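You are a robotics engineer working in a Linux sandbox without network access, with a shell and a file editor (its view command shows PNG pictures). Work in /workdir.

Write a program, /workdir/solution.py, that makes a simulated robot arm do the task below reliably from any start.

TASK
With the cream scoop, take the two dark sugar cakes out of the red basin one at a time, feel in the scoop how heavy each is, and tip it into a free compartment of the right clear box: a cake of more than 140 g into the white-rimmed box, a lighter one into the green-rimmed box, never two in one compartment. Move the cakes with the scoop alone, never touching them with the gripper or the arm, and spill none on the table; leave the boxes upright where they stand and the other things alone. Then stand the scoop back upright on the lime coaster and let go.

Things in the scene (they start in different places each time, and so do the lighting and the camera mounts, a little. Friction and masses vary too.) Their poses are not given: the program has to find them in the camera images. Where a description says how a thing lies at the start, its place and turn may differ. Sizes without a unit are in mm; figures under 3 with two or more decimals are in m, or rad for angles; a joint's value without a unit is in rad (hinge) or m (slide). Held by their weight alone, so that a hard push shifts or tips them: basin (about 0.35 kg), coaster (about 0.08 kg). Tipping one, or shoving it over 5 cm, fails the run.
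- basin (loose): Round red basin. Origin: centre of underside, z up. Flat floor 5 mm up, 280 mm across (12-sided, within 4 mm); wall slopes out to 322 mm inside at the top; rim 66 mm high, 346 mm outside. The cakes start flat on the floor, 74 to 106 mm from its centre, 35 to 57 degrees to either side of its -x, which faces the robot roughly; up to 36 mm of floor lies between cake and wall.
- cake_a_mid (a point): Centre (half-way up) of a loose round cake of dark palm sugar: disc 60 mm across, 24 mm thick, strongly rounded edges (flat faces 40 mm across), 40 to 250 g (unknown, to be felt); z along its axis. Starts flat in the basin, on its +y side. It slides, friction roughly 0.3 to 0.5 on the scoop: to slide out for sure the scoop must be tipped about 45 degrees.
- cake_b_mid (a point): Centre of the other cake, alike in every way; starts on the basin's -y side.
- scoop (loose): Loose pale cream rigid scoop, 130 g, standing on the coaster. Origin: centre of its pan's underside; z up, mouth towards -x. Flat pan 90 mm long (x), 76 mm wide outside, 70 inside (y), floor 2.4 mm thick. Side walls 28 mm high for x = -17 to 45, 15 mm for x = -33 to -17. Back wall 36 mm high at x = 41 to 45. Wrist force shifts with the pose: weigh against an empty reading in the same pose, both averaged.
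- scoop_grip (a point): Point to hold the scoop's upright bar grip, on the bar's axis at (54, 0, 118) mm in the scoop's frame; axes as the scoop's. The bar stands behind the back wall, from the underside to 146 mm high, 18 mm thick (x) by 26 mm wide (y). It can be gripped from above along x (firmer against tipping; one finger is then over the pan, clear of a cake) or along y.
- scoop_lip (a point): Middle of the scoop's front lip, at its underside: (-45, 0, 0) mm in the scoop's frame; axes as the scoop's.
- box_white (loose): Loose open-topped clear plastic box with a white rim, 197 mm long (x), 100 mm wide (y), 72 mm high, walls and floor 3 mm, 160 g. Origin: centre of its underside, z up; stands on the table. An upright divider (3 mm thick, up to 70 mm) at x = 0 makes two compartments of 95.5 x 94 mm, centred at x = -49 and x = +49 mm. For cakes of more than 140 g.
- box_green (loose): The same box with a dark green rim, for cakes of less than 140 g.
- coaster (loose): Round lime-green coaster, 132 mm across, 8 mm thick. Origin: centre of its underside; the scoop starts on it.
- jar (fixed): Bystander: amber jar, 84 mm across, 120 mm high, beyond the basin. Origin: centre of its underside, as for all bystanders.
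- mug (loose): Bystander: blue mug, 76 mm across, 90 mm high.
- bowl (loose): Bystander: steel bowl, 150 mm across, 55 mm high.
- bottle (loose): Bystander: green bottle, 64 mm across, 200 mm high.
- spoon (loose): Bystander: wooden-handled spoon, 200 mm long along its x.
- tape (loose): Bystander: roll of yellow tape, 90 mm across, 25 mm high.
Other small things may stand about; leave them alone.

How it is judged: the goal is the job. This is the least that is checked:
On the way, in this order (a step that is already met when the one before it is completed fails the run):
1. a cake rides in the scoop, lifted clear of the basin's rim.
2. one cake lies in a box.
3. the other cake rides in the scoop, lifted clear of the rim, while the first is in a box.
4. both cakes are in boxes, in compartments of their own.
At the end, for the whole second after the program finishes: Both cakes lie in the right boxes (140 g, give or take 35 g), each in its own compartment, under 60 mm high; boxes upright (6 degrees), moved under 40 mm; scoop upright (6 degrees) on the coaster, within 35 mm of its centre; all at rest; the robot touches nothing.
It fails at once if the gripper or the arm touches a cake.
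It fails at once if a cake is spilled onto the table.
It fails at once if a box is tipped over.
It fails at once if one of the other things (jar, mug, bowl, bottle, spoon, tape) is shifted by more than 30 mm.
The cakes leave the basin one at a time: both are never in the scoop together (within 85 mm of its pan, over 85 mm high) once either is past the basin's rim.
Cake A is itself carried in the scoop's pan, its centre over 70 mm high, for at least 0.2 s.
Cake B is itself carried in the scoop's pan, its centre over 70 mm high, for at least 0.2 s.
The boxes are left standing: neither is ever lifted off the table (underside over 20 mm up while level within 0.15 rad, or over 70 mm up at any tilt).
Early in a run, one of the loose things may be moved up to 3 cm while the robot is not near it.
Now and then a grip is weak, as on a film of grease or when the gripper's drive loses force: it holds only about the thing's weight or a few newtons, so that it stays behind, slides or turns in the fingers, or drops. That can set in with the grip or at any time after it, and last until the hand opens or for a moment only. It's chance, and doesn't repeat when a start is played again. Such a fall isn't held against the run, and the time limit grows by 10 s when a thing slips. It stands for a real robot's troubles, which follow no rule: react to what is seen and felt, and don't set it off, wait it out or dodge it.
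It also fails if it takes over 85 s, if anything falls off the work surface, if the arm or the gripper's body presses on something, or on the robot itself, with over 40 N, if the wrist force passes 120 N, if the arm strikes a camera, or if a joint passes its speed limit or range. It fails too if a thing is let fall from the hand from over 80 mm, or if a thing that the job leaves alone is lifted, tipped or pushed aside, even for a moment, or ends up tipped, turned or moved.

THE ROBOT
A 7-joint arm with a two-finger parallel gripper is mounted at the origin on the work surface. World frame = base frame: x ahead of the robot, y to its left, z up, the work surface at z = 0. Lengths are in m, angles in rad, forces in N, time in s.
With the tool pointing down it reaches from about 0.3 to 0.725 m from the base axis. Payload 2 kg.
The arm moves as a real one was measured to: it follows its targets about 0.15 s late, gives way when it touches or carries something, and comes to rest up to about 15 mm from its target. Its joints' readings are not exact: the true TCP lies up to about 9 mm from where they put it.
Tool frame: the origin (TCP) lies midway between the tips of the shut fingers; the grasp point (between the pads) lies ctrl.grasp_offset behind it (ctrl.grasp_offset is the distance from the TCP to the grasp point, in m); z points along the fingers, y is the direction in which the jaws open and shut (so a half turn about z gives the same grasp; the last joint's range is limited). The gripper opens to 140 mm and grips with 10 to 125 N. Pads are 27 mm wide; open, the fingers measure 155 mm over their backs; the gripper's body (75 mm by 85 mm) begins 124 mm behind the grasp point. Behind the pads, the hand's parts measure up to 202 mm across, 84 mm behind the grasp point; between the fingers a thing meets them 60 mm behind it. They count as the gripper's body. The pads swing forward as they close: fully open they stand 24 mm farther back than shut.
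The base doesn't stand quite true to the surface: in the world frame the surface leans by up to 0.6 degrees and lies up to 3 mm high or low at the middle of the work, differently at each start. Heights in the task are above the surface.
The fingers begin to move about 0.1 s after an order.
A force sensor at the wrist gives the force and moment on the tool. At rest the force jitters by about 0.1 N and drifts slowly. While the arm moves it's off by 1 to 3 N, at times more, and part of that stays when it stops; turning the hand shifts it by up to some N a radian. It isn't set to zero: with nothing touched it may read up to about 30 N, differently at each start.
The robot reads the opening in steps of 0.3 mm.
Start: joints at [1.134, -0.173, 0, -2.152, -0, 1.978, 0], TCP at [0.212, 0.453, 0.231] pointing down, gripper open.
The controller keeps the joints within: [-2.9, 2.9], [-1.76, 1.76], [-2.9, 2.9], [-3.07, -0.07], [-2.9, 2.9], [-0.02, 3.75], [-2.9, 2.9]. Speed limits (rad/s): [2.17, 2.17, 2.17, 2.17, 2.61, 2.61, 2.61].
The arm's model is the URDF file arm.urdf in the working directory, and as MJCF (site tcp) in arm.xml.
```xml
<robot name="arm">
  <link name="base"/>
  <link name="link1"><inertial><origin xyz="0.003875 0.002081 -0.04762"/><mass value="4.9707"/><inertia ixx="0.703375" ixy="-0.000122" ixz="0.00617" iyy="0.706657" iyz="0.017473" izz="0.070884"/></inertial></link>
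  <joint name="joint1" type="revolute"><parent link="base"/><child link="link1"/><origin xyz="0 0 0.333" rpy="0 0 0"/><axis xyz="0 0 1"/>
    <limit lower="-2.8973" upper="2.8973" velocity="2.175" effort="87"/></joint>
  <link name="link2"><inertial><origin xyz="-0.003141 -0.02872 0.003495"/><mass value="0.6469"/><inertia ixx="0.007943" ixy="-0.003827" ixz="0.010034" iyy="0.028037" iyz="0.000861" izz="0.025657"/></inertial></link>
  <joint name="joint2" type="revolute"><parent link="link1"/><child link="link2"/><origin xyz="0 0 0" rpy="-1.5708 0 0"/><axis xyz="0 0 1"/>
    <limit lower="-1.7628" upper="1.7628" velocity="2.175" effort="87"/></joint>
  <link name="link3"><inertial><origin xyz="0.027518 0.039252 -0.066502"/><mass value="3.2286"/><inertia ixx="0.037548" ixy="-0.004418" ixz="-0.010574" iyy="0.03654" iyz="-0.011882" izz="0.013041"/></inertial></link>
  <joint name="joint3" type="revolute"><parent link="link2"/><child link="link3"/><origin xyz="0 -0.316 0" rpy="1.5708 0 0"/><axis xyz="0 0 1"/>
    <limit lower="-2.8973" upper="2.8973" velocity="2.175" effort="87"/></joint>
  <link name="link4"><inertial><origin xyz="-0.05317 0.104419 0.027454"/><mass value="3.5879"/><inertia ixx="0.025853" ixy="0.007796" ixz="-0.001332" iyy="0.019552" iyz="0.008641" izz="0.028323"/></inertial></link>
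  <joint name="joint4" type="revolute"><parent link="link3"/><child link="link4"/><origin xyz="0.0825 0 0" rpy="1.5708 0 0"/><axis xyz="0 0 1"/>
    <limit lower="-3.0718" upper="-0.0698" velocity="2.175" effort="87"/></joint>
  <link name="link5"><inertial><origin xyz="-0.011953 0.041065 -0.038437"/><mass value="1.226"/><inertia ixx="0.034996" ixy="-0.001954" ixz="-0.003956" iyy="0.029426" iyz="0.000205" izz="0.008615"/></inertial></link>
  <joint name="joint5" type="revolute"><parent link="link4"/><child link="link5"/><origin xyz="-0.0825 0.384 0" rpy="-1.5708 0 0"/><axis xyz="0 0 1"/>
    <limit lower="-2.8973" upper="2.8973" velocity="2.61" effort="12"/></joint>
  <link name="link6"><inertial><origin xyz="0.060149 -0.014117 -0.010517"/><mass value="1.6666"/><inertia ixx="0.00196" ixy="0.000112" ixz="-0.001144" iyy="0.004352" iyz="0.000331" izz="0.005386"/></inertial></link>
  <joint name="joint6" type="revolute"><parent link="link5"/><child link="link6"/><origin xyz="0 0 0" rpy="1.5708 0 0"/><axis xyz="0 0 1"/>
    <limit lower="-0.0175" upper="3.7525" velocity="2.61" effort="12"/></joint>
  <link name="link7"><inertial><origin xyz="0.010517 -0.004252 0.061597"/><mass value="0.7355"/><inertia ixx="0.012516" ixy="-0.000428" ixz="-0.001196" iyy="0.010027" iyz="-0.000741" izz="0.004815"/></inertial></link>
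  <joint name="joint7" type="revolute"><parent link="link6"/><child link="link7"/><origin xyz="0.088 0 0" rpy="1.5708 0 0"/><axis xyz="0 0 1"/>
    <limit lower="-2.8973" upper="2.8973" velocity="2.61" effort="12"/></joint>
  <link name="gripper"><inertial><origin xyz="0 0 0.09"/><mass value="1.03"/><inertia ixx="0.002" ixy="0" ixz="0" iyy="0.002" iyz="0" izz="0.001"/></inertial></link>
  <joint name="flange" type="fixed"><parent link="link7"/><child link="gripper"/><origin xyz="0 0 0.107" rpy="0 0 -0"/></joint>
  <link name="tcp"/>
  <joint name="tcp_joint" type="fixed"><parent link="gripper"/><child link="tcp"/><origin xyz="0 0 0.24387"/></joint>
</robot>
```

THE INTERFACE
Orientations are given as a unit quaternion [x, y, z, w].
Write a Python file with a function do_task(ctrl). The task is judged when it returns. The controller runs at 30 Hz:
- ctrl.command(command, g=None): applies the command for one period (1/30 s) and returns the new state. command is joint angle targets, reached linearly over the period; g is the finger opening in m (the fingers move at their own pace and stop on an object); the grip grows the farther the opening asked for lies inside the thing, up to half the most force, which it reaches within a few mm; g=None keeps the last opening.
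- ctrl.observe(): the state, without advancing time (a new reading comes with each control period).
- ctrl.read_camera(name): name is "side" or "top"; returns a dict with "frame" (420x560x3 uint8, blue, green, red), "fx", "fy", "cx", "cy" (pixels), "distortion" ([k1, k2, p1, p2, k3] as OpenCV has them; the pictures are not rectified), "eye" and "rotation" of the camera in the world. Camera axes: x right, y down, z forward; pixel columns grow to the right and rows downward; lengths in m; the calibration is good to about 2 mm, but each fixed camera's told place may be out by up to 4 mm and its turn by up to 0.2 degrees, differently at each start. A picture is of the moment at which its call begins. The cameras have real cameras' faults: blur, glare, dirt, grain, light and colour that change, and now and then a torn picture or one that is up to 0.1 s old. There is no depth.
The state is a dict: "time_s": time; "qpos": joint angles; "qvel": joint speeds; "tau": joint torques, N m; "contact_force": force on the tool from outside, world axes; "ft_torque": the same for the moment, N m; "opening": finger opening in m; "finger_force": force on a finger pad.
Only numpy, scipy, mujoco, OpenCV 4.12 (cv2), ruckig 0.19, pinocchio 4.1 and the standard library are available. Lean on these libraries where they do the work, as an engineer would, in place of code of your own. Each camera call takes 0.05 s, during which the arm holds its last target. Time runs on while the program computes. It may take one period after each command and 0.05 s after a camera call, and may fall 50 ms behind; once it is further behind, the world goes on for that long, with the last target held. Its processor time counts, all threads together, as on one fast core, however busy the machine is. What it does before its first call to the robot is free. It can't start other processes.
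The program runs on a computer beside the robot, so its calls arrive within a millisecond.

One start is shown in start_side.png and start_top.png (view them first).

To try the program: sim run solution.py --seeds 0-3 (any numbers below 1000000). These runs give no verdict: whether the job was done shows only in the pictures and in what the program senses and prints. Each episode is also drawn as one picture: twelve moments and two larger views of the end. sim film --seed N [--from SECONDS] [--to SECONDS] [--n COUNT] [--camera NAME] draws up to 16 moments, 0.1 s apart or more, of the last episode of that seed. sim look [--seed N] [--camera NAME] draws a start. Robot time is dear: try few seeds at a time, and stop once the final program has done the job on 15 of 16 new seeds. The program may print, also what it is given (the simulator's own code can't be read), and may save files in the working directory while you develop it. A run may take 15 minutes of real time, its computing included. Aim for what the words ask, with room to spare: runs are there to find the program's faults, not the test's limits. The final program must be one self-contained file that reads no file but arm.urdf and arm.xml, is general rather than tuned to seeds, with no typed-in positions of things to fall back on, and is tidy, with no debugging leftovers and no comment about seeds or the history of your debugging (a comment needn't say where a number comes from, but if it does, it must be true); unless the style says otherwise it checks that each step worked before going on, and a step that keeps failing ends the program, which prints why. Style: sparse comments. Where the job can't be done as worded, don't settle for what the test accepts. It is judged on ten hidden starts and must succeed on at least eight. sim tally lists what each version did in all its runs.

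```bash
cd /workdir; ls -la; cat arm.xml; sim --help; nproc
```

View /workdir/start_side.png

View /workdir/start_top.png

```text
total 760
drwxr-xr-x  3 agent agent   4096 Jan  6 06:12 .
drwxr-xr-x 23 root  root    4096 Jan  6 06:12 ..
-rw-r--r--  1 agent agent   3564 Jan  1  1970 arm.urdf
-rw-r--r--  1 agent agent   2536 Jan  1  1970 arm.xml
drwxr-xr-x  2 agent agent   4096 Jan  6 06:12 pics
-rw-r--r--  1 agent agent 305421 Jan  1  1970 start_side.png
-rw-r--r--  1 agent agent 449276 Jan  1  1970 start_top.png
<mujoco model="arm">
  <compiler angle="radian" eulerseq="XYZ"/>
  <worldbody>
    <body name="link1" pos="0 0 0.333" euler="0 0 0">
      <joint name="joint1" axis="0 0 1" range="-2.8973 2.8973" armature="0.178"/>
      <inertial pos="0.003875 0.002081 -0.04762" mass="4.9707" fullinertia="0.703375 0.706657 0.070884 -0.000122 0.00617 0.017473"/>
      <body name="link2" pos="0 0 0" euler="-1.5708 0 0">
        <joint name="joint2" axis="0 0 1" range="-1.7628 1.7628" armature="0.224"/>
        <inertial pos="-0.003141 -0.02872 0.003495" mass="0.6469" fullinertia="0.007943 0.028037 0.025657 -0.003827 0.010034 0.000861"/>
        <body name="link3" pos="0 -0.316 0" euler="1.5708 0 0">
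          <joint name="joint3" axis="0 0 1" range="-2.8973 2.8973" armature="0.163"/>
          <inertial pos="0.027518 0.039252 -0.066502" mass="3.2286" fullinertia="0.037548 0.03654 0.013041 -0.004418 -0.010574 -0.011882"/>
          <body name="link4" pos="0.0825 0 0" euler="1.5708 0 0">
            <joint name="joint4" axis="0 0 1" range="-3.0718 -0.0698" armature="0.0147"/>
            <inertial pos="-0.05317 0.104419 0.027454" mass="3.5879" fullinertia="0.025853 0.019552 0.028323 0.007796 -0.001332 0.008641"/>
            <body name="link5" pos="-0.0825 0.384 0" euler="-1.5708 0 0">
              <joint name="joint5" axis="0 0 1" range="-2.8973 2.8973" armature="0.0793"/>
              <inertial pos="-0.011953 0.041065 -0.038437" mass="1.226" fullinertia="0.034996 0.029426 0.008615 -0.001954 -0.003956 0.000205"/>
              <body name="link6" pos="0 0 0" euler="1.5708 0 0">
                <joint name="joint6" axis="0 0 1" range="-0.0175 3.7525" armature="0.0414"/>
                <inertial pos="0.060149 -0.014117 -0.010517" mass="1.6666" fullinertia="0.00196 0.004352 0.005386 0.000112 -0.001144 0.000331"/>
                <body name="link7" pos="0.088 0 0" euler="1.5708 0 0">
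                  <joint name="joint7" axis="0 0 1" range="-2.8973 2.8973" armature="0.0268"/>
                  <inertial pos="0.010517 -0.004252 0.061597" mass="0.7355" fullinertia="0.012516 0.010027 0.004815 -0.000428 -0.001196 -0.000741"/>
                  <body name="gripper" pos="0 0 0.107" euler="0 0 -0">
                    <inertial pos="0 0 0.090" mass="1.03" diaginertia="0.002 0.002 0.001"/>
                    <site name="tcp" pos="0 0 0.24387"/>
                  </body>
                </body>
              </body>
            </body>
          </body>
        </body>
      </body>
    </body>
  </worldbody>
</mujoco>usage: sim [-h] {run,look,film,tally} ...

positional arguments:
  {run,look,film,tally}

options:
  -h, --help            show this help message and exit
4
```

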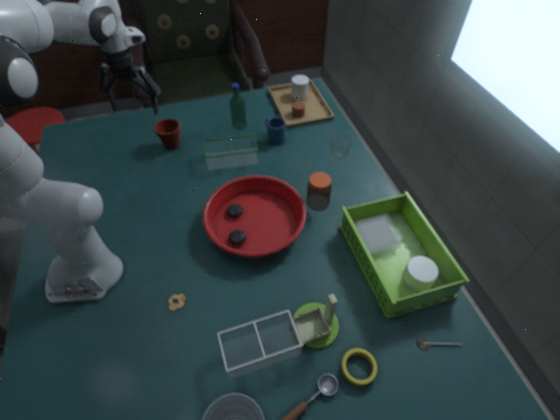

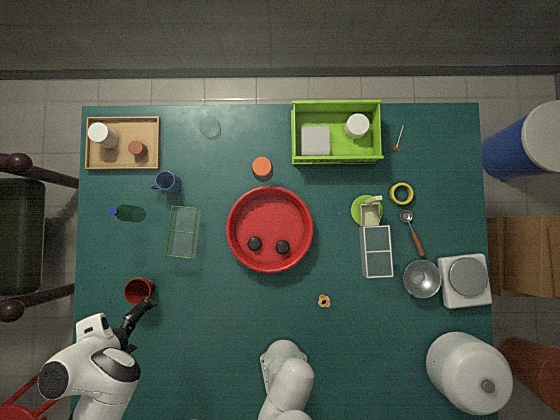

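```bash
cd /workdir; sim run --help; sim look --help; sim film --help; ls pics; for s in 1 2 3 4 5 6; do sim look --seed $s; done; ls pics; sim tally
```

```text
usage: sim run [-h] [--seeds SEEDS] [--film] program

positional arguments:
  program

options:
  -h, --help     show this help message and exit
  --seeds SEEDS
  --film
usage: sim look [-h] [--seed SEED] [--camera CAMERA]

options:
  -h, --help       show this help message and exit
  --seed SEED
  --camera CAMERA
usage: sim film [-h] [--seed SEED] [--from START] [--to STOP] [--n N]
                [--camera CAMERA]

options:
  -h, --help       show this help message and exit
  --seed SEED
  --from START
  --to STOP
  --n N
  --camera CAMERA
picture: /workdir/pics/look_1.png
picture: /workdir/pics/look_2.png
picture: /workdir/pics/look_3.png
picture: /workdir/pics/look_4.png
picture: /workdir/pics/look_5.png
picture: /workdir/pics/look_6.png
look_1.png
look_2.png
look_3.png
look_4.png
look_5.png
look_6.png
no runs yet
```

```bash
cd /workdir; python -c "
import cv2,numpy as np
ims=[cv2.imread(f'pics/look_{i}.png') for i in range(1,7)]
print([i.shape for i in ims])"
```

View /workdir/pics/look_1.png

```text
[(420, 560, 3), (420, 560, 3), (420, 560, 3), (420, 560, 3), (420, 560, 3), (420, 560, 3)]
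```

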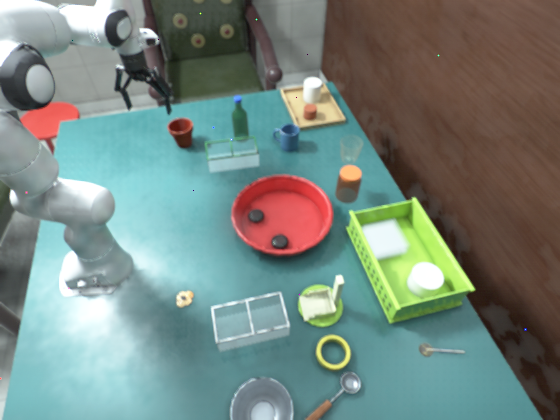

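```bash
cd /workdir; mkdir -p data; cat > grab.py <<'E'
import pickle, os, numpy as np
def do_task(ctrl):
    d={'side':[],'top':[]}
    s=ctrl.observe()
    for i in range(5):
        for n in d: d[n].append(ctrl.read_camera(n))
    k=len(os.listdir('/workdir/data'))
    import time
    pickle.dump(d,open(f'/workdir/data/g{abs(hash(d["top"][0]["eye"][0]))%100000}.pkl','wb'))
    print(abs(hash(d["top"][0]["eye"][0]))%100000, s, ctrl.grasp_offset)
    for n in d: print({k:v for k,v in d[n][0].items() if k!='frame'})
E
time sim run grab.py --seeds 0-1; ls data pics
```

```text
seed 0: ran (1.8 s)
  peaks (forces smoothed over 0.04 s; joint_speed as a share of its limit): {'wrist_N': 0.04, 'joint_speed': 0.0}
  printed:
    11552 {'time_s': 0.0, 'qpos': array([ 1.13398851e+00, -1.74079362e-01,  2.21361723e-05, -2.15365102e+00,
           -1.44196880e-07,  1.97835588e+00,  2.18707381e-05]), 'qvel': array([-3.39127454e-03, -1.29844871e-03, -2.68127048e-03,  1.18460836e-05,
            1.85424812e-03,  5.32205827e-03,  5.26356023e-04]), 'tau': array([ -0.06968695, -25.8479084 ,  -0.26824862,  24.19251553,
             0.64710821,   2.64474703,   0.06274194]), 'contact_force': array([ 2.97801164,  5.46796859, -9.14253133]), 'ft_torque': array([ 0.12624176, -0.1747617 , -0.06559885]), 'finger_force': 0.0, 'opening': 0.139911} 0.0188
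    {'fx': 372.37375, 'fy': 372.37375, 'cx': 279.61812499999996, 'cy': 209.64874999999998, 'distortion': array([0., 0., 0., 0., 0.]), 'eye': array([ 0.36224177, -0.73745611,  1.04220882]), 'rotation': array([ 0.9311818 , -0.14149781,  0.04472665, -0.33298402])}
    {'fx': 306.3141666666667, 'fy': 306.3141666666667, 'cx': 278.45000000000005, 'cy': 210.12416666666667, 'distortion': array([0., 0., 0., 0., 0.]), 'eye': array([ 0.48918919, -0.00422794,  1.27887073]), 'rotation': array([ 0.71095368, -0.70226153,  0.02374477, -0.02845676])}
seed 1: ran (1.8 s)
  peaks (forces smoothed over 0.04 s; joint_speed as a share of its limit): {'wrist_N': 0.03, 'joint_speed': 0.0}
  printed:
    28032 {'time_s': 0.0, 'qpos': array([ 1.13400232e+00, -1.74061222e-01,  2.75308505e-06, -2.15365937e+00,
            4.03677849e-06,  1.97839294e+00, -5.86481445e-06]), 'qvel': array([-0.00293566,  0.00035931,  0.00356108,  0.00318408,  0.00211671,
            0.00238503,  0.00139711]), 'tau': array([ -0.20263421, -25.58057824,  -0.41857886,  24.24821986,
             0.65090364,   2.66880304,   0.06327088]), 'contact_force': array([ 0.74360827, -5.39513438, -2.36244561]), 'ft_torque': array([-0.05409441,  0.0122268 , -0.06499435]), 'finger_force': 0.0, 'opening': 0.139911} 0.0188
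    {'fx': 372.37375, 'fy': 372.37375, 'cx': 279.61812499999996, 'cy': 209.64874999999998, 'distortion': array([0., 0., 0., 0., 0.]), 'eye': array([ 0.38709585, -0.73343151,  1.041103  ]), 'rotation': array([ 0.9342308 , -0.11907571,  0.03576394, -0.33429737])}
    {'fx': 306.3141666666667, 'fy': 306.3141666666667, 'cx': 278.45000000000005, 'cy': 210.12416666666667, 'distortion': array([0., 0., 0., 0., 0.]), 'eye': array([0.50123094, 0.02350102, 1.26024561]), 'rotation': array([ 0.71203908, -0.7011952 ,  0.0331755 , -0.01500085])}
2 run
data:
g11552.pkl
g28032.pkl

pics:
look_1.png
look_2.png
look_3.png
look_4.png
look_5.png
look_6.png

real	0m11.424s
user	0m0.033s
sys	0m0.000s
```

```bash
cd /workdir; mv data/g11552.pkl data/s0.pkl; mv data/g28032.pkl data/s1.pkl; for s in 2 3 4 5 6 7 8 9 10 11; do sim run grab.py --seeds $s >/dev/null; mv data/g*.pkl data/s$s.pkl; done
python -c "
import cv2,numpy as np,pickle
T=[];S=[]
for i in range(12):
    d=pickle.load(open(f'data/s{i}.pkl','rb'))
    t=np.median([f['frame'] for f in d['top']],0).astype(np.uint8); T.append(cv2.resize(t[120:340,130:470],None,fx=1.8,fy=1.8,interpolation=cv2.INTER_CUBIC))
    t=np.median([f['frame'] for f in d['side']],0).astype(np.uint8); S.append(cv2.resize(t[100:420,150:420],None,fx=1.8,fy=1.8,interpolation=cv2.INTER_CUBIC))
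cv2.imwrite('T.png',np.vstack([np.hstack(T[i:i+3]) for i in range(0,12,3)]))
cv2.imwrite('S.png',np.vstack([np.hstack(S[i:i+4]) for i in range(0,12,4)]))
"
```

View /workdir/T.png

View /workdir/S.png

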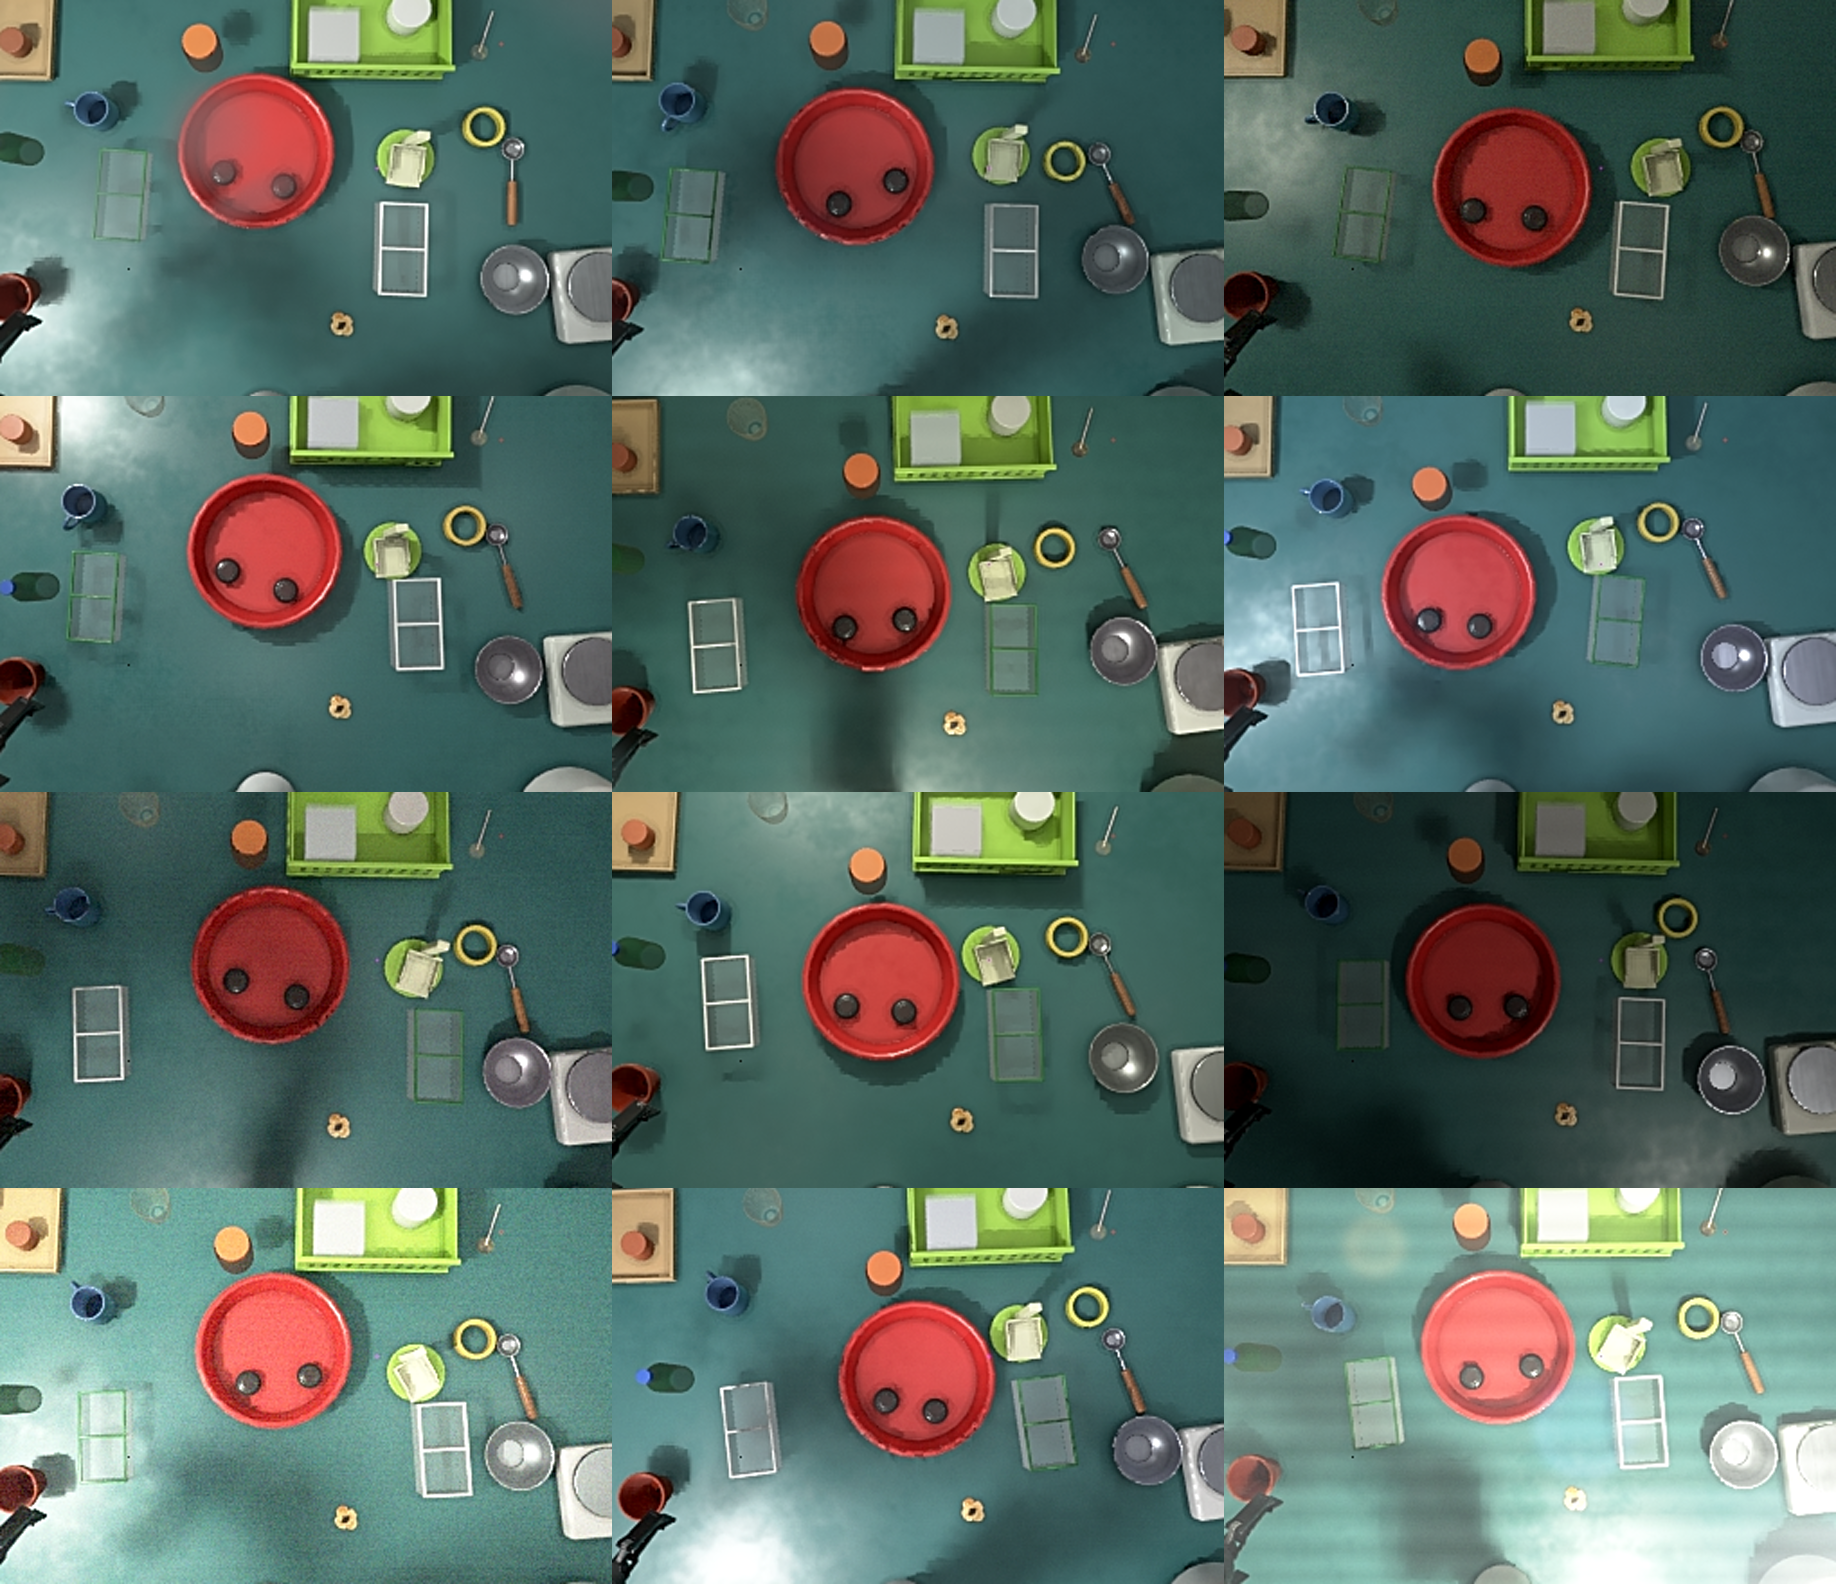

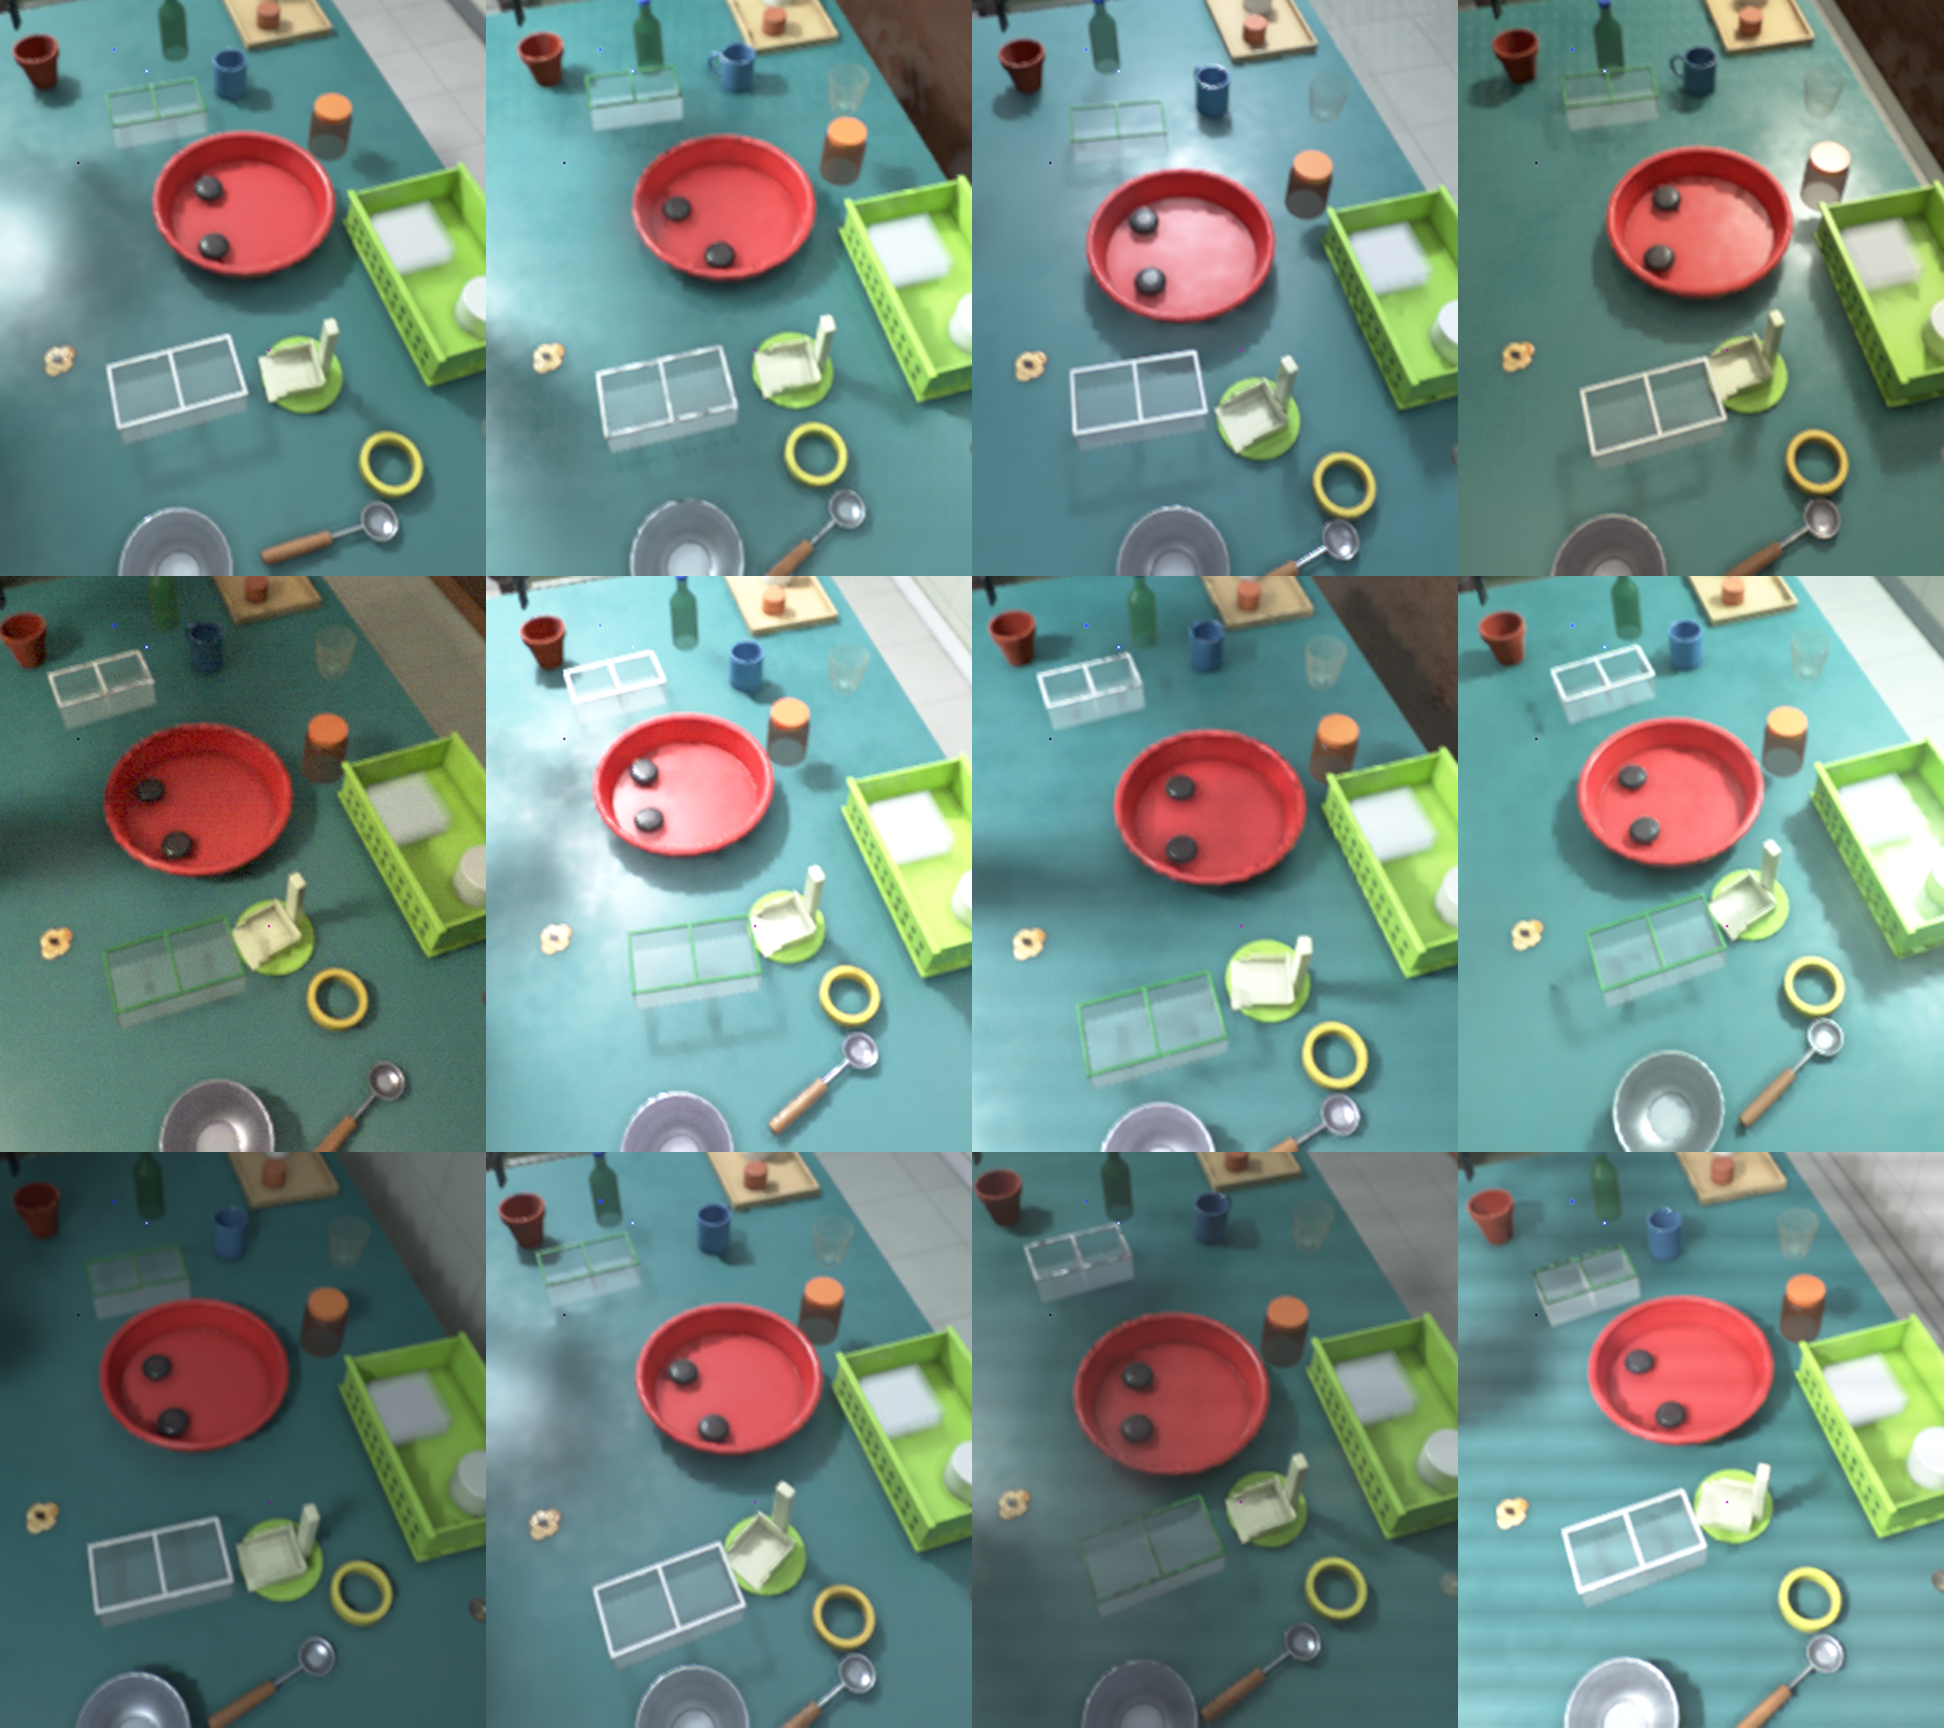

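```bash
cd /workdir; cat > zoom.py <<'E'
import cv2,numpy as np,pickle
from scipy.spatial.transform import Rotation as Ro
def proj(c,P):
    p=(np.array(P)-c['eye'])@Ro.from_quat(c['rotation']).as_matrix(); return np.array([c['fx']*p[0]/p[2]+c['cx'],c['fy']*p[1]/p[2]+c['cy']])
rows=[]
for n in ['top','side']:
  for grp in ([0,2,4,5],[7,8,9,11]):
    r=[]
    for i in grp:
        d=pickle.load(open(f'data/s{i}.pkl','rb'))
        t=np.mean([f['frame'] for f in d[n]],0).astype(np.uint8)
        u,v=proj(d[n][0],[.58,-.32,.04]).astype(int)
        r.append(cv2.resize(t[v-38:v+38,u-38:u+38],None,fx=6,fy=6,interpolation=cv2.INTER_CUBIC))
        if n=='top':print(i,d['top'][0]['distortion'],d['side'][0]['distortion'],[round(f['frame'].mean(),1) for f in d['top']],[round(f['frame'].mean(),1) for f in d['side']])
    rows.append(np.hstack(r))
cv2.imwrite('Z.png',np.vstack(rows))
E
python zoom.py
```

View /workdir/Z.png

```text
0 [0. 0. 0. 0. 0.] [0. 0. 0. 0. 0.] [np.float64(112.6), np.float64(112.6), np.float64(114.6), np.float64(113.5), np.float64(112.5)] [np.float64(137.4), np.float64(137.4), np.float64(137.4), np.float64(137.4), np.float64(137.4)]
2 [0. 0. 0. 0. 0.] [0. 0. 0. 0. 0.] [np.float64(66.4), np.float64(65.5), np.float64(66.2), np.float64(66.2), np.float64(64.8)] [np.float64(129.6), np.float64(129.5), np.float64(129.5), np.float64(129.5), np.float64(129.6)]
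4 [0. 0. 0. 0. 0.] [0. 0. 0. 0. 0.] [np.float64(85.6), np.float64(85.2), np.float64(85.3), np.float64(85.6), np.float64(86.2)] [np.float64(91.7), np.float64(91.4), np.float64(91.7), np.float64(91.9), np.float64(91.8)]
5 [0. 0. 0. 0. 0.] [0. 0. 0. 0. 0.] [np.float64(104.2), np.float64(106.1), np.float64(103.4), np.float64(103.4), np.float64(103.0)] [np.float64(182.9), np.float64(183.0), np.float64(183.0), np.float64(183.0), np.float64(183.0)]
7 [0. 0. 0. 0. 0.] [0. 0. 0. 0. 0.] [np.float64(98.3), np.float64(97.1), np.float64(98.4), np.float64(98.4), np.float64(99.2)] [np.float64(161.7), np.float64(161.4), np.float64(161.5), np.float64(161.8), np.float64(162.0)]
8 [0. 0. 0. 0. 0.] [0. 0. 0. 0. 0.] [np.float64(43.6), np.float64(44.1), np.float64(43.4), np.float64(42.5), np.float64(43.8)] [np.float64(92.2), np.float64(92.2), np.float64(92.2), np.float64(92.2), np.float64(92.2)]
9 [0. 0. 0. 0. 0.] [0. 0. 0. 0. 0.] [np.float64(150.9), np.float64(150.9), np.float64(146.9), np.float64(147.7), np.float64(150.7)] [np.float64(129.7), np.float64(129.7), np.float64(129.5), np.float64(129.4), np.float64(129.5)]
11 [0. 0. 0. 0. 0.] [0. 0. 0. 0. 0.] [np.float64(172.3), np.float64(171.9), np.float64(169.6), np.float64(164.8), np.float64(172.0)] [np.float64(159.7), np.float64(156.6), np.float64(156.4), np.float64(159.2), np.float64(161.3)]
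```

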